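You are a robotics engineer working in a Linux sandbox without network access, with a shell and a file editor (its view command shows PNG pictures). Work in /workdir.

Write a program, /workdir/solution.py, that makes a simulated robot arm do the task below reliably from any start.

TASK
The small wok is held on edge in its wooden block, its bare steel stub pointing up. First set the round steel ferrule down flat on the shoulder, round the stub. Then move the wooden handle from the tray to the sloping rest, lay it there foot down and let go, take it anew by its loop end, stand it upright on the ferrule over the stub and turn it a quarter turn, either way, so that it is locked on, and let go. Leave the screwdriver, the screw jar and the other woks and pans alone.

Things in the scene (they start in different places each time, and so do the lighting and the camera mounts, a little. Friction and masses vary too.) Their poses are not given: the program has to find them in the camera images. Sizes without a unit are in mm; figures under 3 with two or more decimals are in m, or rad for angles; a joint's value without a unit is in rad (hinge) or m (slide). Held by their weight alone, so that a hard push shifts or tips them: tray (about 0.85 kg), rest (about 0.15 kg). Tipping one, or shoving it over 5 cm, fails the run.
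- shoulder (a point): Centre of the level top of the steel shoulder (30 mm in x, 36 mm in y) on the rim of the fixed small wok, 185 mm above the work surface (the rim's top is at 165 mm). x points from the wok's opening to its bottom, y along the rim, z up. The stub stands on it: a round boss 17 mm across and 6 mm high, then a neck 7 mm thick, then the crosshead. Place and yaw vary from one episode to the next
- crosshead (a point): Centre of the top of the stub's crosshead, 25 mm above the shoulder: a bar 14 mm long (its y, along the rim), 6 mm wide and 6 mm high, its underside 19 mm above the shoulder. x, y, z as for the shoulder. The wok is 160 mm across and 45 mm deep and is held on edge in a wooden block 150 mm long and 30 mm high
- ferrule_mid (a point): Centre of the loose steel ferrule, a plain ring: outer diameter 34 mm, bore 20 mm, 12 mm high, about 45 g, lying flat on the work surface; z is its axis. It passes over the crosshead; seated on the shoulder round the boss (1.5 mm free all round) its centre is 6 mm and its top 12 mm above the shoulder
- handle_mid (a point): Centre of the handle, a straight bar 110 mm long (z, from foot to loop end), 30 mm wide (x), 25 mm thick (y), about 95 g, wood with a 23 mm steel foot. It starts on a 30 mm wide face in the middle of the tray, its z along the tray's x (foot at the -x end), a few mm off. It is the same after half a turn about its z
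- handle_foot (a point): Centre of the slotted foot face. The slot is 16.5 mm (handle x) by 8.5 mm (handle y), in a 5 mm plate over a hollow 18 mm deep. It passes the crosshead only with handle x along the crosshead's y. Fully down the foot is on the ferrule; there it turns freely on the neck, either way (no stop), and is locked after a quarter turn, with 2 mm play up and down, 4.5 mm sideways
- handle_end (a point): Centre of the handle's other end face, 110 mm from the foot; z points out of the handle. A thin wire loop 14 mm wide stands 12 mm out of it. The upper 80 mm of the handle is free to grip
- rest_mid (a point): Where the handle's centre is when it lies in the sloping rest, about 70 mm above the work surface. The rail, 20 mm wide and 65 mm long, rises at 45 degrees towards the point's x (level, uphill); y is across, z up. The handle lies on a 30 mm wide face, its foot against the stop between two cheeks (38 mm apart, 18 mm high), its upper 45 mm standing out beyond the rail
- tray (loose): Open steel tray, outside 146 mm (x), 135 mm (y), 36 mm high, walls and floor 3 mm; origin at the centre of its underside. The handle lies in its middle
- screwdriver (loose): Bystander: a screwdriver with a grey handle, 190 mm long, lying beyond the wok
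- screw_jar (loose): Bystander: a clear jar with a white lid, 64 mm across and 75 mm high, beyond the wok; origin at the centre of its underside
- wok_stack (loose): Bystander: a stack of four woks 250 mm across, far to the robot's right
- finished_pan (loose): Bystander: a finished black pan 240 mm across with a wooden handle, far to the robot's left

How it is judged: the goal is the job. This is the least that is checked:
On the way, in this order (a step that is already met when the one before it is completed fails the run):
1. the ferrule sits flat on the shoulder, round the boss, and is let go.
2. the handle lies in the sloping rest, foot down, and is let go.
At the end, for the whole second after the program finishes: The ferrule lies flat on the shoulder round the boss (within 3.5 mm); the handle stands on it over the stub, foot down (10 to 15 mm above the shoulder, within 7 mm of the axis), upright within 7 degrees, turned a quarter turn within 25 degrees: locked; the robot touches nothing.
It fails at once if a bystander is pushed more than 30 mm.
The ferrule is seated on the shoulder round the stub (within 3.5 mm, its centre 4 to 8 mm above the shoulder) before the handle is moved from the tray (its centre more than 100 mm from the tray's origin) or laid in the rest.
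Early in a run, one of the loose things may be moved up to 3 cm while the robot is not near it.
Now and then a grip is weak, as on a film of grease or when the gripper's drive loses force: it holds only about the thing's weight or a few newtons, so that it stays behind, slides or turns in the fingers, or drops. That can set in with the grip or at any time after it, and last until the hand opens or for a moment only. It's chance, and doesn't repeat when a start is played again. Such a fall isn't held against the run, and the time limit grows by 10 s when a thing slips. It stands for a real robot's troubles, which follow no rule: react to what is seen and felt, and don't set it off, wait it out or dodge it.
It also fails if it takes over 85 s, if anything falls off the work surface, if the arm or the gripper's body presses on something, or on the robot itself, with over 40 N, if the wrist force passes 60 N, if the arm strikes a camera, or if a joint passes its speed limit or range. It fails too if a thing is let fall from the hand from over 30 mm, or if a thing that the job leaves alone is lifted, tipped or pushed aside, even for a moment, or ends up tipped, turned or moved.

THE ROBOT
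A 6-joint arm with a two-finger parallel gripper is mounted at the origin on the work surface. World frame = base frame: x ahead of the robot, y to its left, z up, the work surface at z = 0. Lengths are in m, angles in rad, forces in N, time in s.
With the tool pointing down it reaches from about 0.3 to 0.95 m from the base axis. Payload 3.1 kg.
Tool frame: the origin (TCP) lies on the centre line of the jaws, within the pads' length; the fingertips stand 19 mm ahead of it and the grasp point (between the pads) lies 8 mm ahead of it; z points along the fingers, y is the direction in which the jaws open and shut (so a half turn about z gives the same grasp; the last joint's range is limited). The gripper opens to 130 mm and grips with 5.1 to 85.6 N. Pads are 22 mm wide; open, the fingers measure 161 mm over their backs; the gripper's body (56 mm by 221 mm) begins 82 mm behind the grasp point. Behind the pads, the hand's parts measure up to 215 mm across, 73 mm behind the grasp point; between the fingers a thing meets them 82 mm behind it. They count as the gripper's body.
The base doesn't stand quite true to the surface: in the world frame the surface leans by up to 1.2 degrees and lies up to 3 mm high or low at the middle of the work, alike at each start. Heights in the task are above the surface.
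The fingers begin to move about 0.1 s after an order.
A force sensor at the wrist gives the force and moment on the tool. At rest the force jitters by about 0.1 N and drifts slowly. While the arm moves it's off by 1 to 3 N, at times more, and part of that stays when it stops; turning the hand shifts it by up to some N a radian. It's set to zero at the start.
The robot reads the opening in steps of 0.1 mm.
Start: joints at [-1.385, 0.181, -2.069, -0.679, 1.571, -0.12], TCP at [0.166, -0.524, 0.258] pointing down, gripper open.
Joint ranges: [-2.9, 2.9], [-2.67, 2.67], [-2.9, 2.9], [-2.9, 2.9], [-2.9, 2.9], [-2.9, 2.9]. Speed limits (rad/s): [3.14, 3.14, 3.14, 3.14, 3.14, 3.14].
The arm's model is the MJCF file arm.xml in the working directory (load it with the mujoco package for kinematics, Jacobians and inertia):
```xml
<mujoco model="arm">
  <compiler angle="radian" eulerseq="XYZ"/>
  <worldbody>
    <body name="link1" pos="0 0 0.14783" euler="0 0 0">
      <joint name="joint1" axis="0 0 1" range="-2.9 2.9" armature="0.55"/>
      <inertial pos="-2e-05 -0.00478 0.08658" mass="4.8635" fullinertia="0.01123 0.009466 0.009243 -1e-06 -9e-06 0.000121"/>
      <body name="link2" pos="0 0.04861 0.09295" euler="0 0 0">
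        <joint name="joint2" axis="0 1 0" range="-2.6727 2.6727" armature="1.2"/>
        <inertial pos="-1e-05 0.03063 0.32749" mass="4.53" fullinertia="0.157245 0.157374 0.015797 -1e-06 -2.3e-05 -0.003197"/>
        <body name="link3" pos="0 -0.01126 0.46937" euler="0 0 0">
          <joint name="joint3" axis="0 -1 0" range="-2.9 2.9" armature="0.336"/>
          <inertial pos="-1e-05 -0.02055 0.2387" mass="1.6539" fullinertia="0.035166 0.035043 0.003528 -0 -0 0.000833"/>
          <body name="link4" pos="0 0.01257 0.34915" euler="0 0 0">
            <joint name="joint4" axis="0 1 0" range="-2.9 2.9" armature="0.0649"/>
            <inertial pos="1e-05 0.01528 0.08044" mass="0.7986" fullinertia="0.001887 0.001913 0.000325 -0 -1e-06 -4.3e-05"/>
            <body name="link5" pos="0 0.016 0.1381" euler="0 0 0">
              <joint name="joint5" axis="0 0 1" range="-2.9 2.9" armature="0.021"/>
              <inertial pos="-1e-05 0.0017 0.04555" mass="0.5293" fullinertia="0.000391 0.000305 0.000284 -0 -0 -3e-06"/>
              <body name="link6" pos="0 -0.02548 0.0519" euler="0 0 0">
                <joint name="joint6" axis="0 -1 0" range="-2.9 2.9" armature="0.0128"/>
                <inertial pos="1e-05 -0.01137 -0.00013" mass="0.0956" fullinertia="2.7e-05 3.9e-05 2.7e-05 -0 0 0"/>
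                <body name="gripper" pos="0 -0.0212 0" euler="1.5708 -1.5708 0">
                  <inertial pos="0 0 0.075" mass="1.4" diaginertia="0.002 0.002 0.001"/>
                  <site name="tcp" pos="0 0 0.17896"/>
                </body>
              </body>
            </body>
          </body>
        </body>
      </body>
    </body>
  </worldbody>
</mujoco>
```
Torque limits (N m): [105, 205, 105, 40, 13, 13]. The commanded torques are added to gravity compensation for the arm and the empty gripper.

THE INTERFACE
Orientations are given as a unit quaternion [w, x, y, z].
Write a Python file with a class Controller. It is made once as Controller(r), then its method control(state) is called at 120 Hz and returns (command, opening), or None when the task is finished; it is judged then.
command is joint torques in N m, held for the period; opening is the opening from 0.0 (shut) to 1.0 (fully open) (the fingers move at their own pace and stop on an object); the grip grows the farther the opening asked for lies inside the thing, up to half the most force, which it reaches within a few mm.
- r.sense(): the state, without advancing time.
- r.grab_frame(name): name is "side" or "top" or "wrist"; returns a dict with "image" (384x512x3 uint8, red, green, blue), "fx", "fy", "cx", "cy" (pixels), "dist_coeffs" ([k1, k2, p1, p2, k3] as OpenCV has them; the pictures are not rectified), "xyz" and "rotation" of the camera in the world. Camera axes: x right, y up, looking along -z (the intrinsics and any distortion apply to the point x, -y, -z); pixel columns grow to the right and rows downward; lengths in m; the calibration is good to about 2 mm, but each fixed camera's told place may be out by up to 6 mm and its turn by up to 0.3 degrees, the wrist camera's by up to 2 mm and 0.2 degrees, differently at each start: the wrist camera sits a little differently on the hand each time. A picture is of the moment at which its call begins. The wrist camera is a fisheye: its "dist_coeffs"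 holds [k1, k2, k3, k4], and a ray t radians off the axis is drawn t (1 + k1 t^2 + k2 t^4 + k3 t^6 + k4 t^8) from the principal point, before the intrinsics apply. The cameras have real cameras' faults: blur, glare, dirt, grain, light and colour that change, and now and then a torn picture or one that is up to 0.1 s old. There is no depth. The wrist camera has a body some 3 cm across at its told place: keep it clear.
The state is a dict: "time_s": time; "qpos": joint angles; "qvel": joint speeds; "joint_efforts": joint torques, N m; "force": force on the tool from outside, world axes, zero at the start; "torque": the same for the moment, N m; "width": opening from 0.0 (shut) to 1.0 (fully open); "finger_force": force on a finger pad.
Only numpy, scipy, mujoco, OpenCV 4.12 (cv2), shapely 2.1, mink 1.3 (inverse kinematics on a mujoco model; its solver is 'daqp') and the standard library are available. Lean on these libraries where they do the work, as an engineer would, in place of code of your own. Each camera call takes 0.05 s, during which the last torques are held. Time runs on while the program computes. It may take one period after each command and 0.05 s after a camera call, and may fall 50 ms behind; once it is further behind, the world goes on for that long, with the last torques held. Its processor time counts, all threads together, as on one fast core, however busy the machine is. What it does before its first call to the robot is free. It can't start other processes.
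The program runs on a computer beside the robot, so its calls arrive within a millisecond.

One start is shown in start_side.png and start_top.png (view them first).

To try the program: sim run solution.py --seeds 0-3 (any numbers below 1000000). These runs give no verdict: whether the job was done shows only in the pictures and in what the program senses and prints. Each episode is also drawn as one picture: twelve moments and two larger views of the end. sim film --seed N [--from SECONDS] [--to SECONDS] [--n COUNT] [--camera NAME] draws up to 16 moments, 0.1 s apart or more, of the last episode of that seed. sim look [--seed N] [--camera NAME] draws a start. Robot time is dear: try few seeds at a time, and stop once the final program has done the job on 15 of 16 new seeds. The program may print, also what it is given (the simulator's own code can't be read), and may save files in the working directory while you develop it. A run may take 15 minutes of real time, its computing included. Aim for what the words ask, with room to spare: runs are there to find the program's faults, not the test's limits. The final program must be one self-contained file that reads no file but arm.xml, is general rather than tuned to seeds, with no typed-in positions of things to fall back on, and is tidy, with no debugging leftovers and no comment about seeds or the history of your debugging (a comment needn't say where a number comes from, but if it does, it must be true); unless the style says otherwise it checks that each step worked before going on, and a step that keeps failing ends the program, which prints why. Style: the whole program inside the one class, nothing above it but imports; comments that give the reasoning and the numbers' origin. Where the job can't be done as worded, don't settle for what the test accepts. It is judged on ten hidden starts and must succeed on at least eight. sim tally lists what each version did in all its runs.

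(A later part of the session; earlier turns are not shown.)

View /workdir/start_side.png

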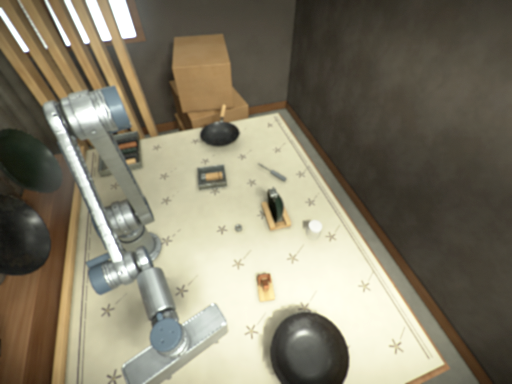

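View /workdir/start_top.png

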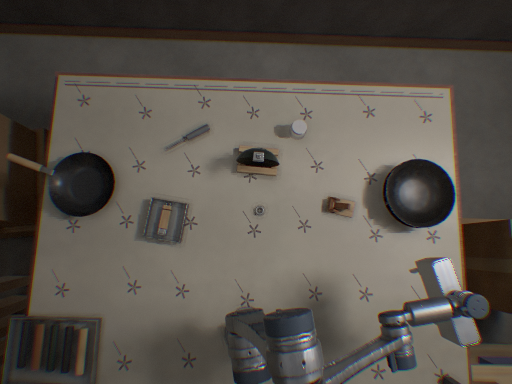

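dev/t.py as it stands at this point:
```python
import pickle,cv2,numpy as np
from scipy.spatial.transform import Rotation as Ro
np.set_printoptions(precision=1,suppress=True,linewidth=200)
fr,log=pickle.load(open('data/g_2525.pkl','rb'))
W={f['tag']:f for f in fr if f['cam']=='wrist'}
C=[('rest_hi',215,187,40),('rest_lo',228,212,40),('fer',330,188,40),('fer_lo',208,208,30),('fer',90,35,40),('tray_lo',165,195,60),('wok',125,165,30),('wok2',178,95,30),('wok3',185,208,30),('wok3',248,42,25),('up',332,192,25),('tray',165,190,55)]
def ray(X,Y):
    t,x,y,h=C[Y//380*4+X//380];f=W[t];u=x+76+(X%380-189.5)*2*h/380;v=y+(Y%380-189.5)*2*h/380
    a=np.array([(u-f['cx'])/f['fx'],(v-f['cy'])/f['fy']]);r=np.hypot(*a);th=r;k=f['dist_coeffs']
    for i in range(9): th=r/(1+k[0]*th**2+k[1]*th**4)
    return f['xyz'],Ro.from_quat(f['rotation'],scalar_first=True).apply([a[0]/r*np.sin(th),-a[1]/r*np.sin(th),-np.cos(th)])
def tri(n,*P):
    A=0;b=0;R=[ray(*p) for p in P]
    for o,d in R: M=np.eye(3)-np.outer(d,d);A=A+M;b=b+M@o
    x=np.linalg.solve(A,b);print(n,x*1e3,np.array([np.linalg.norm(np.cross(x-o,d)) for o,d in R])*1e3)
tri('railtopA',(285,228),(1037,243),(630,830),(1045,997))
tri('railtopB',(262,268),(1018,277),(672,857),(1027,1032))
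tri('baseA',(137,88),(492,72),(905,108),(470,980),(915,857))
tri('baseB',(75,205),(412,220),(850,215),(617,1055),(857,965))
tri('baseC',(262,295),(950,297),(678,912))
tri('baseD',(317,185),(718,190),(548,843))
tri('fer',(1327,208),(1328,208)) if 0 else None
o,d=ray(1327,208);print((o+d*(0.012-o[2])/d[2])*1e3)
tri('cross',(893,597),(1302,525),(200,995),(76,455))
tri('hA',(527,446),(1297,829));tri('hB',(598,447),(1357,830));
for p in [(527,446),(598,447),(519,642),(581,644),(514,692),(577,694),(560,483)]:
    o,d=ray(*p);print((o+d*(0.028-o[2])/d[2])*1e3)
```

```bash
cd /workdir; cat > solution.py <<'E'
import itertools
from types import SimpleNamespace

import cv2
import mujoco
import numpy as np
from scipy.interpolate import CubicSpline
from scipy.spatial.transform import Rotation


class Controller:
    """Seats the ferrule, lays the handle in the rest, takes it anew and locks it on the stub.

    The top camera tells roughly where things are; their outlines are then fitted in wrist
    pictures. A held thing and its goal are measured by the same camera at the same heading, so
    the error of the camera's mount cancels. Heights are finally found by touch.

    The job is a generator that yields once per control period. A thing's pose is a 4x4 matrix.
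    A stance of the hand is [x, y, z, yaw, pitch]: yaw is the heading of the camera's side of
    the hand, and a positive pitch swings the fingers from straight down towards that side.
    """

    DT = 1 / 120
    TIP = 0.019  # fingertips ahead of the TCP
    PAD = 0.008  # grasp point ahead of the TCP
    STROKE = 0.130
    GAP = 0.065  # opening on approach: 15 mm free on each side of the widest part
    EYE = 0.069  # the wrist camera's distance from the tool axis, from its told pose
    BLIND_ROW = 234  # the gripper's body hides the wrist picture below this row
    SLOPE = np.pi / 4  # of the rest's rail
    TRIES = 4

    # Joint friction, fitted to logged moves: N m, N m per N m of gravity load, N m s/rad.
    DRY = np.array([1.9, 3.6, 2.5, 1.1, 0.3, 0.29])
    DRY_PER_LOAD = np.array([0, 0.075, 0.075, 0, 0, 0])
    VISCOUS = np.array([1.9, 1.5, 0.7, 0.8, 0.5, 0.6])

    # Rough looks of the materials against the cloth: (log brightness, redness).
    CLOTH, WOOD, DARK_WOOD = (0, 0), (-0.2, 0.8), (-1.0, 0.8)
    BLACK, STEEL = (-1.5, 0), (-0.6, -0.2)

    class Setback(Exception):
        """A step did not work but may be tried again."""

    class GiveUp(Exception):
        """The job cannot go on."""

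    def __init__(self, r):
        cv2.setNumThreads(1)
        self.robot = r
        self.model = mujoco.MjModel.from_xml_path("arm.xml")
        self.data = mujoco.MjData(self.model)
        self.build_shapes()
        self.job = None
        self.opening = self.GAP / self.STROKE
        self.v_ref, self.a_ref, self.integral = np.zeros((3, 6))
        self.coasting = False
        self.forces = []
        self.held_width = None  # opening on the held thing, while one is held
        self.last_held_at = None
        self.tray = None

    def control(self, state):
        self.state = state
        self.forces = self.forces[-11:] + [np.array(state["force"])]
        if self.job is None:
            self.q_ref = np.array(state["qpos"])
            self.previous = (state["time_s"] - self.DT, self.q_ref.copy())
            self.stance = self.stance_of(self.tool(), 0.0)
            self.job = self.run()
        if self.holding():
            self.last_held_at = self.tool()[:3, 3]
        try:
            next(self.job)
        except StopIteration:
            return None
        except self.GiveUp as reason:
            print(f"Giving up: {reason}")
            return None
        return self.torques(self.robot.sense()), self.opening

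    # ------------------------------------------------------------------ the job

    def run(self):
        yield from self.attempt("find the parts", self.survey)
        yield from self.attempt("measure the stub", self.measure_stub)
        yield from self.attempt("seat the ferrule", self.seat_ferrule)
        self.handle_place = "loose"
        yield from self.attempt("fit the handle", self.fit_handle)
        print(f"Done at {self.state['time_s']:.1f} s: the handle is locked on.")

    def attempt(self, aim, step):
        for _ in range(self.TRIES):
            try:
                return (yield from step())
            except self.Setback as reason:
                print(f"{self.state['time_s']:.1f} s, trying to {aim}: {reason}")
                last = reason
                yield
                continue
        raise self.GiveUp(f"could not {aim} in {self.TRIES} tries")

    def survey(self):
        """Rough poses from the top camera, over the part of the surface the arm can work on."""
        view = yield from self.look("top")
        found = [self.spot(shape, view, (0.55, 0.0), (0.32, 0.55))[0]
                 for shape in (self.wok_shape, self.ring, self.rest_shape, self.flat_handle)]
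        if min(match for match, _ in found) < 0.3:
            raise self.Setback("a part is not to be seen from above")
        self.stub, self.ferrule, self.rest, self.handle = (pose for _, pose in found)
        self.handle_shape = self.flat_handle

    def measure_stub(self):
        yaw = self.heading(self.stub)
        yield from self.travel(self.over(self.stub, yaw, 0.06, ahead=-self.EYE))
        views = [(yield from self.look())]
        stub, _ = self.match(self.wok_shape, self.stub, views[0], 0.024, np.arange(-18, 19, 6))
        # Closer looks from straight above and from either side; the fingers pass in front of
        # the wok's opening, the gripper's body stays 60 mm above the stub.
        yaw = self.heading(stub)
        for left in (0.05, -0.05, 0.0):
            yield from self.move(self.over(stub, yaw, 0.012, ahead=-self.EYE, left=left))
            views.append((yield from self.look()))
            stub, quality = self.fit(self.wok_shape, stub, views, self.on_surface(), (4, 3, 2, 1.5))
        if quality < 0.45:
            raise self.Setback("the shoulder's outline does not fit the pictures")
        self.stub = stub

    def seat_ferrule(self):
        grip = yield from self.pick_ferrule()
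        yaw = self.heading(self.stub)
        seat = self.frame(self.stub[:3, 3] + [0, 0, 0.006], self.turn("z", yaw))
        yield from self.travel(self.carrying(seat, grip, yaw, up=0.037))
        grip = yield from self.check_grip(self.ring, grip, "ferrule")
        # A miss stops it 25 mm high on the crosshead or 6 mm high on the boss.
        yield from self.insert(self.ring, seat, grip, yaw, 0.029, 0.003, "ferrule")
        yield from self.release()
        yield from self.move(self.lifted(0.045), self.over(self.stub, yaw, 0.04, ahead=-self.EYE))
        view = yield from self.look()
        self.ferrule, quality = self.match(self.ring, seat, view, 0.012, [0], tilt=0.1)
        off = self.ferrule[:3, 3] - seat[:3, 3]
        if quality < 0.3 or np.hypot(*off[:2]) > 0.003:
            raise self.Setback("the ferrule is not seen round the boss")

    def pick_ferrule(self):
        """Takes the ferrule from where it lies and returns its pose in the hand."""
        yaw = self.heading(self.stub)
        pose, view = yield from self.find([self.ring], self.ferrule, yaw, "ferrule")
        pose[:3, :3] = self.turn("z", yaw)
        yield from self.move(self.over(pose, yaw, 0.045))
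        views = [view, (yield from self.look())]
        self.ferrule = pose = self.fit(self.ring, pose, views, self.on_surface(yaw=1e-4), (5, 3, 2, 1.5))[0]
        # The ring is only 12 mm high: feel for the surface, then keep the tips 1.5 mm off it,
        # so that they will also clear the shoulder.
        yield from self.move(self.over(pose, yaw, self.TIP - 0.006 + 0.006))
        if not (yield from self.creep(0.012)):
            raise self.Setback("no surface was felt beside the ferrule")
        yield from self.move(self.lifted(0.0015))
        grip = yield from self.grasp(pose, "ferrule", 0.031, 0.036)
        yield from self.move(self.lifted(0.025))
        return (yield from self.check_grip(self.ring, grip, "ferrule"))

    def fit_handle(self):
        """Goes on from wherever the handle is."""
        if self.handle_place == "loose":
            yield from self.measure_rest()
            grip = yield from self.pick_handle()
            yield from self.lay_in_rest(grip)
        if self.handle_place == "rest":
            grip = yield from self.take_by_loop_end()
            yield from self.stand_on_stub(grip)
        yield from self.lock()

    def measure_rest(self):
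        yaw = self.heading(self.rest)
        pose, view = yield from self.find([self.rest_shape], self.rest, yaw, "rest")
        yield from self.move(self.over(pose, self.heading(pose), 0.05, ahead=-self.EYE, left=0.06))
        views = [view, (yield from self.look())]
        self.rest, quality = self.fit(self.rest_shape, pose, views, self.on_surface(), (4, 3, 2, 1.5))
        if quality < 0.35:
            raise self.Setback("the rest's outline does not fit the pictures")

    def pick_handle(self):
        """Takes the lying handle across its middle and returns its pose in the hand."""
        pose, view = yield from self.find([self.flat_handle], self.handle, self.heading(self.rest) + np.pi / 2, "handle")
        shape = self.handle_shape
        # Leaning the hand 25 degrees here leaves it leaning only 20 the other way at the rest.
        # The pads go 8 mm towards the heavy foot and still clear the rest's cheeks; at this
        # height their lowest corner is 4 mm above the floor.
        hold = self.frame([-0.008, 0, 0.0185 - shape.thickness / 2], np.eye(3))
        yaw, pitch = self.heading(pose), np.radians(-25)
        yield from self.move(self.reaching(pose @ hold, yaw, pitch, 0.055))
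        views = [view, (yield from self.look())]
        self.handle = pose = self.fit(shape, pose, views, self.on_surface(), (4, 3, 2, 1.5))[0]
        yield from self.move(self.reaching(pose @ hold, self.heading(pose), pitch, 0.0))
        grip = yield from self.grasp(pose, "handle", 0.023, 0.032)
        yield from self.move(self.lifted(0.05))
        return (yield from self.check_grip(shape, grip, "handle"))

    def in_rest(self, along=0.0, above=0.0):
        """The handle's pose when it lies in the rest, shifted up the rail or off it."""
        lift = above + self.handle_shape.thickness / 2 - 0.0125
        return self.rest @ self.frame([0, 0, 0], self.turn("y", -self.SLOPE)) @ self.frame([along, 0, lift], np.eye(3))

    def lay_in_rest(self, grip):
        shape, yaw = self.handle_shape, self.heading(self.rest)
        yield from self.travel(self.carrying(self.in_rest(), grip, yaw, up=0.045))
        grip = yield from self.check_grip(shape, grip, "handle")
        # Straight down from 10 mm above, the foot meets the rail and the stop at about once.
        yield from self.move(self.carrying(self.in_rest(0.001), grip, yaw, up=0.010))
        yield from self.creep(0.016)
        yield from self.release()
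        yield from self.move(self.backed(0.05), self.over(self.rest, yaw, 0.09, ahead=-0.04))
        yield from self.see_in_rest()

    def see_in_rest(self):
        view = yield from self.look()
        expected = self.in_rest()
        pose, quality = self.match(self.handle_shape, expected, view, 0.008, [-4, 0, 4], height=0.001)
        off = np.linalg.inv(expected) @ pose
        self.handle = pose
        if quality < 0.4 or np.linalg.norm(off[:3, 3]) > 0.008:
            self.handle_place = "loose"
            raise self.Setback("the handle does not lie in the rest")
        self.handle_place, self.rest_view = "rest", view

    def take_by_loop_end(self):
        """Grips along the handle's axis, 28 mm from its end, and returns its pose in the hand."""
        shape, pose, yaw = self.handle_shape, self.handle, self.heading(self.rest)
        hold = self.frame([0.027, 0, 0], np.eye(3))
        yield from self.move(self.reaching(pose @ hold, yaw, -self.SLOPE, 0.075))
        views = [self.rest_view, (yield from self.look())]
        self.handle = pose = self.fit(shape, pose, views, [0.003, 0.003, 0.003, 0.01, 0.01, 0.05])[0]
        yield from self.move(self.reaching(pose @ hold, yaw, -self.SLOPE, 0.0))
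        grip = yield from self.grasp(pose, "handle", 0.023, 0.032)
        yield from self.move(self.lifted(0.04))
        self.handle_place = "loose"
        return (yield from self.check_grip(shape, grip, "handle"))

    def on_stub(self, yaw):
        """The handle's pose when it stands on the ferrule with its face towards yaw + pi."""
        return self.frame(self.stub[:3, 3] + [0, 0, 0.012 + 0.055], self.turn("z", yaw) @ self.turn("y", -np.pi / 2))

    def stand_on_stub(self, grip):
        shape, yaw = self.handle_shape, self.heading(self.stub)
        seat = self.on_stub(yaw)
        yield from self.travel(self.carrying(seat, grip, yaw, up=0.03))
        grip = yield from self.check_grip(shape, grip, "handle")
        # A miss stops the foot 13 mm high, on the crosshead.
        self.grip = yield from self.insert(shape, seat, grip, yaw, 0.018, 0.006, "handle")
        self.handle_place = "stub"

    def lock(self):
        # The plate has 2 mm of play under the crosshead: turn it in the middle of that.
        yield from self.move(self.lifted(0.0008))
        start = self.stance.copy()
        foot = (self.hand(start) @ self.grip @ [-0.055, 0, 0, 1])[:3]
        turn = -np.pi / 2 if self.q_ref[5] < 0 else np.pi / 2
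        arc = [np.r_[foot + self.turn("z", a) @ (start[:3] - foot), start[3] + a, start[4]]
               for a in np.linspace(0, turn, 7)]
        yield from self.follow([arc], 0.8)
        yield from self.creep(0.003)
        yield from self.release()
        yield from self.move(self.lifted(0.07))
        view = yield from self.look()
        expected = self.on_stub(self.stance[3])
        pose, quality = self.match(self.handle_shape, expected, view, 0.006, [0])
        if quality < 0.3:
            raise self.GiveUp("the handle is not seen on the stub")

    # ------------------------------------------------------------------ skills

    def find(self, shapes, guess, yaw, name):
        """Looks down on where a loose thing was last seen; returns its pose and the view."""
        yield from self.travel(self.over(self.frame([*guess[:2, 3], shapes[0].height], np.eye(3)), yaw, 0.08, ahead=-self.EYE))
        view = yield from self.look()
        tried = []
        for shape in shapes:
            for _, pose in self.spot(shape, view, guess[:2, 3], (0.07, 0.07))[:2]:
                tried.append(self.match(shape, pose, view, 0.008, shape.twists))
        pose, quality = max(tried, key=lambda found: found[1])
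        if quality < 0.35:
            raise self.Setback(f"the {name} is not where it was last seen")
        return pose, view

    def holding(self):
        return self.held_width is not None and self.state["width"] * self.STROKE > self.held_width - 0.004

    def grasp(self, pose, name, least, most):
        """Shuts the hand on a thing and returns the thing's pose in the hand."""
        grip = np.linalg.inv(self.hand(self.stance)) @ pose
        self.opening = 0.0
        yield from self.pause(0.25)
        for _ in range(10):
            before = self.state["width"]
            yield from self.pause(0.07)
            if abs(before - self.state["width"]) * self.STROKE < 0.0003:
                break
        width = self.state["width"] * self.STROKE
        if not least < width < most:
            yield from self.release()
            yield from self.move(self.backed(0.05))
            raise self.Setback(f"the fingers shut to {width * 1e3:.0f} mm, not on the {name}")
        self.held_width = width
        # The pads square the thing up, which leaves only its pitch and place between them.
        pitch = np.arctan2(-grip[2, 0], grip[0, 0])
        grip[:3, :3] = self.turn("y", pitch) * [1, -1, -1]
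        grip[1, 3] = 0.0
        return grip

    def release(self):
        self.held_width = None
        self.opening = self.GAP / self.STROKE
        yield from self.pause(0.35)

    def check_grip(self, shape, grip, name):
        """Measures the held thing's pose in the hand anew."""
        view = yield from self.look()
        if not self.holding():
            yield from self.release()
            raise self.Setback(f"the {name} slipped out of the hand")
        tool = self.tool()
        pose, quality = self.fit(shape, tool @ grip, [view], [0.002, 0.002, 0.002, 0.003, 0.04, 0.003])
        return np.linalg.inv(tool) @ pose

    def insert(self, shape, seat, grip, yaw, start, tolerance, name):
        """Lowers a held thing onto its seat; if it catches, tries places round about."""
        ring = [(np.cos(a), np.sin(a)) for a in np.pi / 4 * np.array([0, 4, 2, 6, 1, 5, 3, 7])]
        up = start
        for x, y in np.vstack([[0, 0], 0.0016 * np.array(ring), 0.003 * np.array(ring)]):
            goal = self.carrying(seat, grip, yaw)
            goal[:3] += self.turn("z", yaw) @ [x, y, 0]
            yield from self.move(goal + [0, 0, up, 0, 0])
            yield from self.creep(up + 0.004)
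            short = self.stance[2] - goal[2]
            if short < tolerance:
                return grip
            up = short + 0.002
            yield from self.move(self.lifted(0.002))
        raise self.GiveUp(f"the {name} does not go down over the stub")

    # ------------------------------------------------------------------ geometry

    @staticmethod
    def turn(axis, angle):
        return Rotation.from_euler(axis, angle).as_matrix()

    @staticmethod
    def frame(position, rotation):
        pose = np.eye(4)
        pose[:3, :3], pose[:3, 3] = rotation, position
        return pose

    @staticmethod
    def heading(pose):
        return np.arctan2(pose[1, 0], pose[0, 0])

    @staticmethod
    def wrap(angle):
        return (angle + np.pi) % (2 * np.pi) - np.pi

    def hand(self, stance):
        rotation = Rotation.from_euler("ZY", [stance[3], -stance[4]]).as_matrix()
        return self.frame(stance[:3], rotation * [1, -1, -1])

    def stance_of(self, tool, near_yaw):
        yaw = near_yaw + self.wrap(np.arctan2(tool[0, 1], -tool[1, 1]) - near_yaw)
        return np.r_[tool[:3, 3], yaw, np.arctan2(tool[2, 0], -tool[2, 2])]

    def over(self, pose, yaw, up, ahead=0.0, left=0.0):
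        return np.r_[pose[:3, 3] + self.turn("z", yaw) @ [ahead, left, up], yaw, 0.0]

    def reaching(self, pose, yaw, pitch, short):
        """The stance whose grasp point is `short` of a pose, along the fingers."""
        stance = np.r_[pose[:3, 3], yaw, pitch]
        stance[:3] -= (self.PAD + short) * self.hand(stance)[:3, 2]
        return stance

    def carrying(self, pose, grip, yaw, up=0.0):
        """The stance that brings a thing held at `grip` to `up` above a pose."""
        stance = self.stance_of(pose @ np.linalg.inv(grip), yaw)
        stance[:3] = pose[:3, 3] - self.hand(stance)[:3, :3] @ grip[:3, 3] + [0, 0, up]
        return stance

    def lifted(self, up):
        return self.stance + [0, 0, up, 0, 0]

    def backed(self, back):
        return self.stance - np.r_[back * self.hand(self.stance)[:3, 2], 0, 0]

    # ------------------------------------------------------------------ motion

    def tool(self, q=None):
        self.data.qpos[:] = self.state["qpos"] if q is None else q
        mujoco.mj_kinematics(self.model, self.data)
        return self.frame(self.data.site_xpos[0], self.data.site_xmat[0].reshape(3, 3))

    def joints_for(self, stance, q):
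        goal, q, jac = self.hand(stance), q.copy(), np.zeros((6, 6))
        for _ in range(40):
            now = self.tool(q)
            error = np.r_[goal[:3, 3] - now[:3, 3],
                          Rotation.from_matrix(goal[:3, :3] @ now[:3, :3].T).as_rotvec()]
            if abs(error).max() < 1e-6 and (abs(q) < self.model.jnt_range[:, 1] - 0.05).all():
                return q
            mujoco.mj_comPos(self.model, self.data)
            mujoco.mj_jacSite(self.model, self.data, jac[:3], jac[3:], 0)
            step = np.linalg.solve(jac.T @ jac + 1e-6 * np.eye(6), jac.T @ error)
            q += step / max(1.0, abs(step).max() / 0.3)
        raise self.GiveUp(f"the stance {np.round(stance, 2)} is out of the arm's reach")

    def torques(self, state):
        q, rotor_speed = np.array(state["qpos"]), np.array(state["qvel"])
        link_speed = (q - self.previous[1]) / max(state["time_s"] - self.previous[0], self.DT)
        self.previous = (state["time_s"], q)
        if self.coasting:  # joint friction holds the arm while the loop is not running
            return np.zeros(6)
        model, data = self.model, self.data
        data.qpos[:], data.qvel[:] = q, 0
        mujoco.mj_forward(model, data)
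        gravity = data.qfrc_bias.copy()
        data.qvel[:], data.qacc[:] = self.v_ref, self.a_ref
        mujoco.mj_inverse(model, data)
        # The gears have 3 to 6 mrad of backlash, and qvel is the rotor's speed while qpos is the
        # link's angle. So the gains scale with the rotors' inertia, and both sides are damped.
        # They were tuned on a model with that backlash.
        rotor, error = model.dof_armature, self.q_ref - q
        dry = self.DRY + self.DRY_PER_LOAD * abs(gravity)
        self.integral = np.clip(self.integral + 28000 * rotor * error * self.DT, -dry, dry)
        link_speed += self.a_ref * self.DT / 2
        feedback = rotor * (3500 * error + 115 * (self.v_ref - rotor_speed) + 60 * (self.v_ref - link_speed))
        moving = np.tanh(self.v_ref / 0.01)
        friction = dry * (0.85 * moving + 0.3 * (1 - abs(moving)) * np.tanh(error / 0.0005))
        return data.qfrc_inverse - gravity + feedback + self.integral + friction + self.VISCOUS * self.v_ref

    def pause(self, seconds):
        end = self.state["time_s"] + seconds
        while self.state["time_s"] < end:
            yield

    def move(self, *stances, pace=1.0):
        """Straight lines through the stances."""
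        corners = [self.stance, *stances]
        yield from self.follow([np.linspace(a, b, 7) for a, b in itertools.pairwise(corners)], pace)

    def follow(self, legs, pace):
        """Runs each leg (a row of stances) with minimum jerk; legs overlap to round the corners."""
        plan, q, end = [], self.q_ref, 0.0
        for leg in legs:
            path = [q]
            for stance in leg[1:]:
                path.append(self.joints_for(stance, path[-1]))
            swing = abs(np.diff(path, axis=0)).max() * (len(leg) - 1)
            length = np.linalg.norm(leg[-1][:3] - leg[0][:3])
            # Minimum jerk peaks at 1.875 d/T and 5.8 d/T^2: keep to 2.1 rad/s, 8 rad/s^2, 2 m/s^2.
            span = max(1.875 * swing / 2.1, np.sqrt(5.8 * swing / 8), np.sqrt(5.8 * length / 2), 0.15) / pace
            begin = end - 0.35 * min(span, plan[-1][1]) if plan else 0.0
            plan.append((begin, span, CubicSpline(np.linspace(0, 1, len(leg)), np.array(path) - q)))
            q, end = path[-1], begin + span
        origin = self.q_ref
        for t in np.arange(self.DT, end + self.DT, self.DT):
            self.q_ref, self.v_ref, self.a_ref = origin.copy(), np.zeros(6), np.zeros(6)
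            for begin, span, spline in plan:
                x = np.clip((t - begin) / span, 0, 1)
                s = x ** 3 * (10 - 15 * x + 6 * x * x)
                ds, dds = 30 * (x * (1 - x)) ** 2 / span, 60 * x * (1 - x) * (1 - 2 * x) / span ** 2
                self.q_ref += spline(s)
                self.v_ref += spline(s, 1) * ds
                self.a_ref += spline(s, 2) * ds ** 2 + spline(s, 1) * dds
            yield
        self.q_ref, self.v_ref, self.a_ref = q, np.zeros(6), np.zeros(6)
        self.stance = np.array(legs[-1][-1])

    def travel(self, goal):
        """Goes to a stance, high enough on the way for the hand to clear the wok and the rest."""
        a, b = self.stance, goal
        line = np.linspace(a[:2], b[:2], 20)
        nearest = np.linalg.norm(line - self.stub[:2, 3], axis=1).min()
        hanging = 0.085 if self.holding() and abs(b[2] - self.stub[2, 3]) > 0.1 and b[2] > 0.25 else 0.0
        level = max(0.17, a[2], b[2]) if nearest > 0.13 else max(0.245 + hanging, b[2])
        if np.linalg.norm(a[:2] - self.stub[:2, 3]) < 0.13 and np.linalg.norm(b[:2] - self.stub[:2, 3]) > 0.13:
            level = max(a[2], 0.17)
        corners = [np.r_[p[:2], level, p[3:]] for p in (a, b)] + [b]
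        yield from self.move(*[p for p, before in zip(corners, [a] + corners) if abs(p - before).max() > 1e-3])

    def creep(self, depth, speed=0.025, push=3.0):
        """Goes straight down until the hand is pushed back; tells whether it was."""
        yield from self.pause(0.15)
        unloaded = np.mean(self.forces[-8:], axis=0)[2]
        floor, v, touched = self.stance[2] - depth, 0.0, False
        while self.stance[2] > floor and not touched:
            v = min(speed, v + 0.15 * self.DT)
            self.stance = self.lifted(-v * self.DT)
            q = self.joints_for(self.stance, self.q_ref)
            self.q_ref, self.v_ref = q, (q - self.q_ref) / self.DT
            yield
            touched = np.mean(self.forces[-3:], axis=0)[2] - unloaded > push
        self.v_ref = np.zeros(6)
        self.stance[2] = self.tool()[2, 3]
        self.q_ref = self.joints_for(self.stance, self.q_ref)
        return touched

    # ------------------------------------------------------------------ shapes

    def build_shapes(self):
        """Models of the parts, in mm. Sizes the task does not give were measured in pictures."""
        level, slope = np.eye(3), self.turn("y", -self.SLOPE)
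        bowl = [(45 * (1 - r * r), 80 * r * np.cos(a), 80 * r * np.sin(a) - 100)
                for r in (0.3, 0.7, 1) for a in np.arange(16) * np.pi / 8]
        self.wok_shape = self.shape(
            [((-15, -18, -13), (15, 18, 0), level, self.STEEL, 1, 0.7),
             ((-3, -7, 19), (3, 7, 25), level, self.STEEL, 2, 0),
             ((-26, -75, -185), (-4, 75, -155), level, self.WOOD, 0, 0),
             ((48, -75, -185), (70, 75, -155), level, self.WOOD, 0, 0)],
            bowl=bowl, step=1.5, height=0.185, size=0.13)

        # Only the ring's top face is fitted; its bevels make it 0.6 mm smaller outside.
        lines = [(r * np.cos(a), r * np.sin(a), 6, -np.sin(a), np.cos(a), 0, 0, 0, 1)
                 for r, count in ((16.4, 50), (10.2, 36)) for a in np.arange(count) * 2 * np.pi / count]
        self.ring = self.shape(
            [((10.3, -2.6, -6), (16.3, 2.6, 6), self.turn("z", a), self.STEEL, 0, 0) for a in np.arange(20) * np.pi / 10],
            lines, height=0.006, size=0.032, headings=[0], twists=[0])

        self.rest_shape = self.shape(
            [((-52, -29.5, -70), (46.5, 29.5, -58), level, self.WOOD, 1, 0),
             ((-55, -10, -20.5), (10, 10, -12.5), slope, self.DARK_WOOD, 1, 0),
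             ((-63, -24.5, -22), (-55, 24.5, 7.5), slope, self.DARK_WOOD, 1, 0),
             ((-55, 19, -20.5), (-38, 24.5, 7), slope, self.DARK_WOOD, 1, 0),
             ((-55, -24.5, -20.5), (-38, -19, 7), slope, self.DARK_WOOD, 1, 0)],
            height=0.070, size=0.085)
        self.flat_handle = self.handle_model(30, 25)

    def handle_model(self, width, thickness):
        """x runs from the foot to the loop end, y across the jaws, z out of the upper face."""
        y, z = width / 2, thickness / 2
        # Marks on the faces: where the steel foot ends, and both edges of a dark band.
        lines = [(x, a, side * z, 0, 1, 0, 0, 0, side) for x in (-32, 38.5, 41.5)
                 for side in (-1, 1) for a in np.arange(2 - y, y - 1.9, 2)]
        shape = self.shape(
            [((-32, -y, -z), (55, y, z), np.eye(3), self.WOOD, 2, 1.5),
             ((-55, -y, -z), (-32, y, z), np.eye(3), self.STEEL, 1, 0.3)],
            lines, step=2, height=z / 1e3, size=0.075, twists=[-6, 0, 6, 174, 180, 186], shading=0.0)
        shape.width, shape.thickness = width / 1e3, thickness / 1e3
        return shape

    def shape(self, boxes, lines=(), bowl=None, step=2.5, height=0.0, size=0.0,
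              headings=range(0, 360, 10), twists=(-6, 0, 6), shading=1.0):
        """A solid for ray casting, and points along its edges for fitting.

        A box is (low corner, high corner, rotation, material, edges, edge radius), with edges
        0: not fitted, 1: fitted where they are on the outline, 2: between visible faces too.
        A row of `lines` is a point of a mark on a face, the mark's direction and the face's normal.
        `height` is the origin's above the surface, `size` the half width of the search template,
        `shading` the weight of brightness against colour in it.
        """
        spec, paint = mujoco.MjSpec(), []
        rows = [np.r_[np.array(line[:3]) / 1e3, line[3:], line[6:], 0, 1] for line in lines]
        for low, high, rotation, material, edges, radius in boxes:
            middle, half = rotation @ np.add(low, high) / 2, np.subtract(high, low) / 2
            spec.worldbody.add_geom(type=mujoco.mjtGeom.mjGEOM_BOX, size=half / 1e3, pos=middle / 1e3,
                                    quat=Rotation.from_matrix(rotation).as_quat(scalar_first=True))
            paint.append(material)
            for i, s1, s2 in itertools.product(range(3 if edges else 0), (-1, 1), (-1, 1)):
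                j, k = (i + 1) % 3, (i + 2) % 3
                n1, n2 = s1 * rotation[:, j], s2 * rotation[:, k]
                count = int((2 * half[i] - 2 * radius - 1) / step)
                for a in (np.arange(count) - (count - 1) / 2) * step:
                    point = middle + a * rotation[:, i] + half[j] * n1 + half[k] * n2
                    rows.append(np.r_[point / 1e3, rotation[:, i], n1, n2, radius / 1e3, edges == 2])
        if bowl:
            spec.add_mesh(name="bowl", uservert=np.ravel(bowl) / 1e3)
            spec.worldbody.add_geom(type=mujoco.mjtGeom.mjGEOM_MESH, meshname="bowl")
            paint.append(self.BLACK)
        model = spec.compile()
        data, rows = mujoco.MjData(model), np.array(rows)
        mujoco.mj_forward(model, data)
        return SimpleNamespace(
            model=model, data=data, paint=np.float32(paint + [self.CLOTH]), point=rows[:, :3],
            tangent=rows[:, 3:6], n1=rows[:, 6:9], n2=rows[:, 9:12], radius=rows[:, 12:13],
            crease=rows[:, 13] > 0, height=height, size=size, headings=headings, twists=twists, shading=shading)

    @staticmethod
    def cast(shape, eye, points):
        """For rays from the eye to the points: the geom hit (-1: none) and how far past the point."""
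        length = np.linalg.norm(points - eye, axis=1)
        geom, distance = np.zeros(len(points), np.int32), np.zeros(len(points))
        mujoco.mj_multiRay(shape.model, shape.data, eye, ((points - eye) / length[:, None]).ravel(),
                           None, True, -1, geom, distance, None, len(points), 10.0)
        return geom, np.where(geom < 0, np.inf, distance - length)

    # ------------------------------------------------------------------ vision

    def look(self, camera="wrist"):
        """A still picture. The median of three drops a torn one and thins the grain."""
        yield from self.pause(0.15)  # a picture may be 0.1 s old
        self.coasting = True
        yield
        shots = [self.robot.grab_frame(camera) for _ in range(3)]
        self.coasting = False
        return self.view(shots)

    def view(self, shots):
        a, b, c = (shot["image"] for shot in shots)
        image, shot = np.float32(np.maximum(np.minimum(a, b), np.minimum(np.maximum(a, b), c))), shots[1]
        middle = np.s_[60:230:2, 130:380:2]  # mostly cloth
        image = cv2.GaussianBlur(image / np.percentile(image[middle], 70), (0, 0), 0.6)
        gx, gy = (cv2.Sobel(image, -1, *order, scale=1 / 8) for order in ((1, 0), (0, 1)))
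        xx, xy, yy = (cv2.transform(product, np.ones((1, 3))) for product in (gx * gx, gx * gy, gy * gy))
        faint = max(0.05, 3 * np.sqrt(np.median((xx + yy)[middle])))
        # Twice the gradient's angle, as a vector that is of length 1 on the crest of a clear edge.
        slant = np.dstack([xx - yy, 2 * xy]) / (cv2.dilate(xx + yy, np.ones((3, 3))) + faint ** 2)[..., None]
        rotation = Rotation.from_quat(shot["rotation"], scalar_first=True).as_matrix() * [1, -1, -1]
        fisheye = len(shot["dist_coeffs"]) == 4
        return SimpleNamespace(
            image=image, slant=slant, faint=faint, pose=self.frame(shot["xyz"], rotation), fisheye=fisheye,
            focal=np.array([shot["fx"], shot["fy"]]), centre=np.array([shot["cx"], shot["cy"]]),
            k=np.array(shot["dist_coeffs"], float), last_row=self.BLIND_ROW if fisheye else len(image))

    @staticmethod
    def project(view, points):
        rays = (points - view.pose[:3, 3]) @ view.pose[:3, :3]
        if view.fisheye:
            radius = np.hypot(rays[..., 0], rays[..., 1]) + 1e-12
            t = np.arctan2(radius, rays[..., 2])
            flat = rays[..., :2] * (t * np.polyval([*view.k[::-1], 1], t * t) / radius)[..., None]
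        else:
            flat = cv2.projectPoints(rays.reshape(-1, 3), np.zeros(3), np.zeros(3), np.eye(3), view.k)[0]
        return flat.reshape(*rays.shape[:-1], 2) * view.focal + view.centre

    @staticmethod
    def sample(image, pixels):
        return cv2.remap(image, np.float32(pixels), None, cv2.INTER_LINEAR, borderMode=cv2.BORDER_REPLICATE)

    def spot(self, shape, view, centre, extent):
        """Template search for a thing lying on the surface: rough (match, pose) pairs, best first."""
        cell, level = 0.003, 0.6 * shape.height + 0.008

        def grid(half):
            x, y = (centre[i] + cell * np.arange(-int(half[i] / cell), int(half[i] / cell) + 1) for i in (0, 1))
            return np.stack(np.broadcast_arrays(x[:, None], y, level), axis=-1)

        plan = grid(np.add(extent, shape.size))
        pixels = self.project(view, plan)
        colour = self.sample(view.image, pixels) + 0.03
        seen = pixels[..., 1] < view.last_row
        colour /= np.median(colour[seen], axis=0)
        colour[~seen] = 1
        looks = np.dstack([shape.shading * np.log(colour.mean(2)).clip(-1.5, 0.3),
                           (3 * (colour[..., 0] - colour[..., 2]) / (colour[..., 0] + colour[..., 2] + 0.2)).clip(-0.3, 0.9)])
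        patch, scores = grid((shape.size, shape.size)), []
        origin = np.array([*centre, shape.height])
        for heading in np.radians(shape.headings):
            rotation = self.turn("z", heading)
            geom, _ = self.cast(shape, (view.pose[:3, 3] - origin) @ rotation, (patch.reshape(-1, 3) - origin) @ rotation)
            template = (shape.paint[geom] * np.float32([shape.shading, 1])).reshape(*patch.shape[:2], 2)
            scores.append(cv2.matchTemplate(looks, cv2.GaussianBlur(template, (0, 0), 0.8), cv2.TM_CCOEFF_NORMED))
        best, which, found = np.max(scores, axis=0), np.argmax(scores, axis=0), []
        for _ in range(4):
            i, j = np.unravel_index(best.argmax(), best.shape)
            place = plan[i + len(patch) // 2, j + len(patch) // 2, :2]
            found.append((best[i, j], self.frame([*place, shape.height], self.turn("z", np.radians(shape.headings[which[i, j]])))))
            cv2.circle(best, (int(j), int(i)), 8, -1.0, -1)
        return found

    def outline(self, shape, pose, view):
        """The visible edge points: in the world, in pixels, their direction, and pixels per mm."""
        rotation, position = pose[:3, :3], pose[:3, 3]
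        eye = (view.pose[:3, 3] - position) @ rotation
        sight = eye - shape.point
        sight /= np.linalg.norm(sight, axis=1, keepdims=True)
        f1, f2 = (sight * shape.n1).sum(1), (sight * shape.n2).sum(1)
        keep = (f1 * f2 < 0) | (shape.crease & (np.minimum(f1, f2) > 0.15))
        keep[keep] = self.cast(shape, eye, (shape.point + 2e-4 * (shape.n1 + shape.n2))[keep])[1] > -5e-4
        # A rounded edge is seen where the line of sight grazes it.
        out = abs(f2)[:, None] * shape.n1 + abs(f1)[:, None] * shape.n2
        out /= np.linalg.norm(out, axis=1, keepdims=True) + 1e-9
        points = (shape.point + shape.radius * (out - shape.n1 - shape.n2))[keep] @ rotation.T + position
        pixels = self.project(view, points)
        along = self.project(view, points + 1e-3 * shape.tangent[keep] @ rotation.T) - pixels
        length = np.linalg.norm(along, axis=1) + 1e-9
        free = pixels[:, 1] < view.last_row
        return points[free], pixels[free], (along / length[:, None])[free], length[free]

    def scan(self, shape, poses, shifts, view):
        """Scores every pose at every shift by how the picture's edges run along its outline.

        Returns each pose at its best shift, as (score, pose), best first.
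        """
        found = []
        for pose in poses:
            points, _, along, length = self.outline(shape, pose, view)
            if len(points) < 8:
                continue
            slant = np.c_[along[:, 1] ** 2 - along[:, 0] ** 2, -2 * along[:, 0] * along[:, 1]]
            seen = self.sample(view.slant, self.project(view, points + shifts[:, None]))
            scores = (seen * slant).sum(2) @ length / length.sum()
            found.append((scores.max(), self.frame(pose[:3, 3] + shifts[scores.argmax()], pose[:3, :3])))
        return sorted(found, key=lambda pair: -pair[0])

    @staticmethod
    def on_surface(height=0.005, tilt=0.005, yaw=0.2):
        """How far a fit may stray for a thing that lies level: x, y, z, roll, pitch, yaw."""
        return [0.01, 0.01, height, tilt, tilt, yaw]

    def match(self, shape, guess, view, reach, twists, height=0.004, tilt=0.005):
        """The best fit within `reach` sideways of a guess, at some twists (degrees) about z."""
        steps = np.linspace(-reach, reach, 2 * int(reach / 0.0018) + 1)
        shifts = np.array(list(itertools.product(steps, steps, [0.0])))
        poses = [self.frame(guess[:3, 3], self.turn("z", a) @ guess[:3, :3]) for a in np.radians(twists)]
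        fits = [self.fit(shape, pose, [view], self.on_surface(height, tilt))
                for _, pose in self.scan(shape, poses, shifts, view)[:2]]
        return max(fits, key=lambda found: found[1], default=(guess, 0.0))

    def fit(self, shape, start, views, spread, reaches=(3, 2, 1.5, 1.5)):
        """Pulls an outline onto the nearest edges, looking `reaches` pixels far in turn.

        `spread` weighs the start, as standard deviations along and about the thing's axes.
        Returns the pose and the share of the outline that then lies on an edge.
        """
        pose, trust = start, np.array(spread, float) ** -2
        for reach in reaches:
            parts = [self.edge_gaps(shape, pose, view, reach) for view in views]
            if not any(parts):
                return pose, 0.0
            jac, gap, weight, length = map(np.concatenate, zip(*filter(None, parts)))
            back = np.linalg.inv(pose) @ start
            back, x = np.r_[back[:3, 3], Rotation.from_matrix(back[:3, :3]).as_rotvec()], np.zeros(6)
            for _ in range(5):  # least squares, reweighted so that stray edges count little
                w = weight * length / (1 + ((gap - jac @ x) / (0.35 * reach)) ** 2)
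                x = np.linalg.solve((jac.T * w) @ jac + np.diag(trust), (jac.T * w) @ gap + trust * back)
            pose = pose @ self.frame(x[:3], Rotation.from_rotvec(x[3:]).as_matrix())
        return pose, (weight * (abs(gap - jac @ x) < 0.8)) @ length / length.sum()

    def edge_gaps(self, shape, pose, view, reach):
        """Per outline point: the Jacobian and size of its gap to an edge, and two weights."""
        points, pixels, along, length = self.outline(shape, pose, view)
        if len(points) < 8:
            return None
        normal, offsets = along[:, ::-1] * [1, -1], np.arange(-reach - 1, reach + 1.01, 0.5)
        line = pixels[:, None] + offsets[:, None] * normal[:, None]
        profile = sum(self.sample(view.image, line + a * along[:, None]) for a in (-1, 0, 1)) / 3
        slope = np.linalg.norm(profile[:, 2:] - profile[:, :-2], axis=2)
        inner = slope[:, 1:-1]
        crests = inner * (inner >= slope[:, :-2]) * (inner > slope[:, 2:])
        i, best = np.arange(len(points)), (crests * np.exp(-0.5 * (offsets[2:-2] / reach) ** 2)).argmax(1)
        a, b, c = (slope[i, best + j] for j in range(3))
        gap = offsets[best + 2] + 0.25 * np.clip((a - c) / np.minimum(a - 2 * b + c, -1e-9), -1, 1)
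        axes = pose[:3, :3].T[:, None]
        moves = np.concatenate([axes + 0 * points, np.cross(axes, points - pose[:3, 3])])
        jac = ((self.project(view, points + 1e-5 * moves) - pixels) * normal).sum(2).T / 1e-5
        strength = crests[i, best] ** 2
        return jac, gap, strength / (strength + view.faint ** 2), length
E
cat > dev/lib.py <<'E'
import sys,pickle,time,glob;sys.path.insert(0,'/workdir')
import numpy as np,cv2
from scipy.spatial.transform import Rotation
from solution import Controller
np.set_printoptions(precision=1,suppress=True,linewidth=200)
c=Controller(None)
def show(P): return '%s %s'%(P[:3,3]*1e3,Rotation.from_matrix(P[:3,:3]).as_euler('xyz',degrees=True))
def draw(shape,pose,view,size=300,h=None,txt=''):
    pts,px,_,_=c.outline(shape,pose,view)
    if len(px)==0: return np.zeros((size,size,3),'u1')
    m=np.round((px.max(0)+px.min(0))/2);h=h or int(np.ptp(px,axis=0).max()/2+10)
    im=cv2.resize(cv2.getRectSubPix(np.uint8(np.clip(view.image*170,0,255)),(2*h+1,2*h+1),tuple(m))[:,:,::-1],(size,size),interpolation=cv2.INTER_CUBIC)
    for p in (px-m+h+.5)*size/(2*h+1)-.5: cv2.circle(im,tuple(np.int32(p*8)),5,(0,0,255),-1,cv2.LINE_AA,3)
    cv2.putText(im,txt,(3,14),0,.5,(0,255,255));return im
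def sheet(I,n=5,name='m.png'):
    I=list(I)
    while len(I)%n: I.append(I[0]*0)
    cv2.imwrite(name,np.vstack([np.hstack(I[i:i+n]) for i in range(0,len(I),n)]))
E
cat > dev/toptest.py <<'E'
from lib import *
f=pickle.load(open('data/g_2525.pkl','rb'))[0][0];I=[]
for p in sorted(glob.glob('pics/look_[1-6].png'))+['start_top.png']:
    g=dict(f,image=cv2.imread(p)[:,:,::-1].copy());v=c.view([g]*3);im=cv2.resize(g['image'][:,:,::-1],None,fx=2,fy=2);t=time.time()
    for s in (c.wok_shape,c.ring,c.rest_shape,c.flat_handle):
        r=c.spot(s,v,(.55,0),(.32,.55));print('%.2f %.2f'%(r[0][0],r[1][0]),show(r[0][1]),end=' | ')
        for u in c.outline(s,r[0][1],v)[1]: cv2.circle(im,tuple(np.int32(u*2+.5)),0,(0,0,255))
    print(time.time()-t);I.append(im[200:520,240:800])
sheet(I,3)
E
OMP_NUM_THREADS=1 python dev/toptest.py
```

View /workdir/m.png

```text
0.80 0.70 [607.  84. 185.] [ 0.  0. 20.] | 0.77 0.52 [424. -12.   6.] [0. 0. 0.] | 0.84 0.74 [ 415. -318.   70.] [   0.    0. -120.] | 0.86 0.82 [403.  309.   12.5] [  0.   0. -10.] | 1.1923530101776123
0.86 0.74 [598.  21. 185.] [  0.   0. -20.] | 0.73 0.49 [460.  54.   6.] [0. 0. 0.] | 0.85 0.72 [ 382. -249.   70.] [   0.    0. -140.] | 0.75 0.75 [ 394.  -243.    12.5] [   0.    0. -130.] | 1.1147091388702393
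0.76 0.67 [604. -12. 185.] [0. 0. 0.] | 0.79 0.50 [448.  18.   6.] [0. 0. 0.] | 0.83 0.70 [ 427. -327.   70.] [   0.    0. -120.] | 0.75 0.70 [424.  291.   12.5] [  0.   0. -20.] | 1.1139416694641113
0.81 0.73 [625.  18. 185.] [  0.   0. -20.] | 0.76 0.53 [460.  93.   6.] [0. 0. 0.] | 0.88 0.77 [ 400. -270.   70.] [   0.    0. -120.] | 0.85 0.81 [469.  303.   12.5] [  0.   0. -30.] | 1.0733118057250977
0.79 0.71 [637.  72. 185.] [  0.   0. -10.] | 0.76 0.51 [442.  15.   6.] [0. 0. 0.] | 0.83 0.72 [ 379. -234.   70.] [   0.    0. -130.] | 0.76 0.75 [ 388.  -225.    12.5] [   0.    0. -130.] | 1.0641217231750488
0.84 0.68 [607.  27. 185.] [  0.   0. -10.] | 0.56 0.54 [403. -39.   6.] [0. 0. 0.] | 0.86 0.77 [ 406. -297.   70.] [   0.    0. -100.] | 0.87 0.84 [484.  339.   12.5] [  0.   0. -10.] | 1.1198813915252686
0.83 0.69 [592.   0. 185.] [  0.   0. -10.] | 0.76 0.52 [427.   3.   6.] [0. 0. 0.] | 0.85 0.76 [ 430. -291.   70.] [   0.    0. -110.] | 0.83 0.81 [403.  348.   12.5] [  0.   0. -10.] | 1.176680564880371
```

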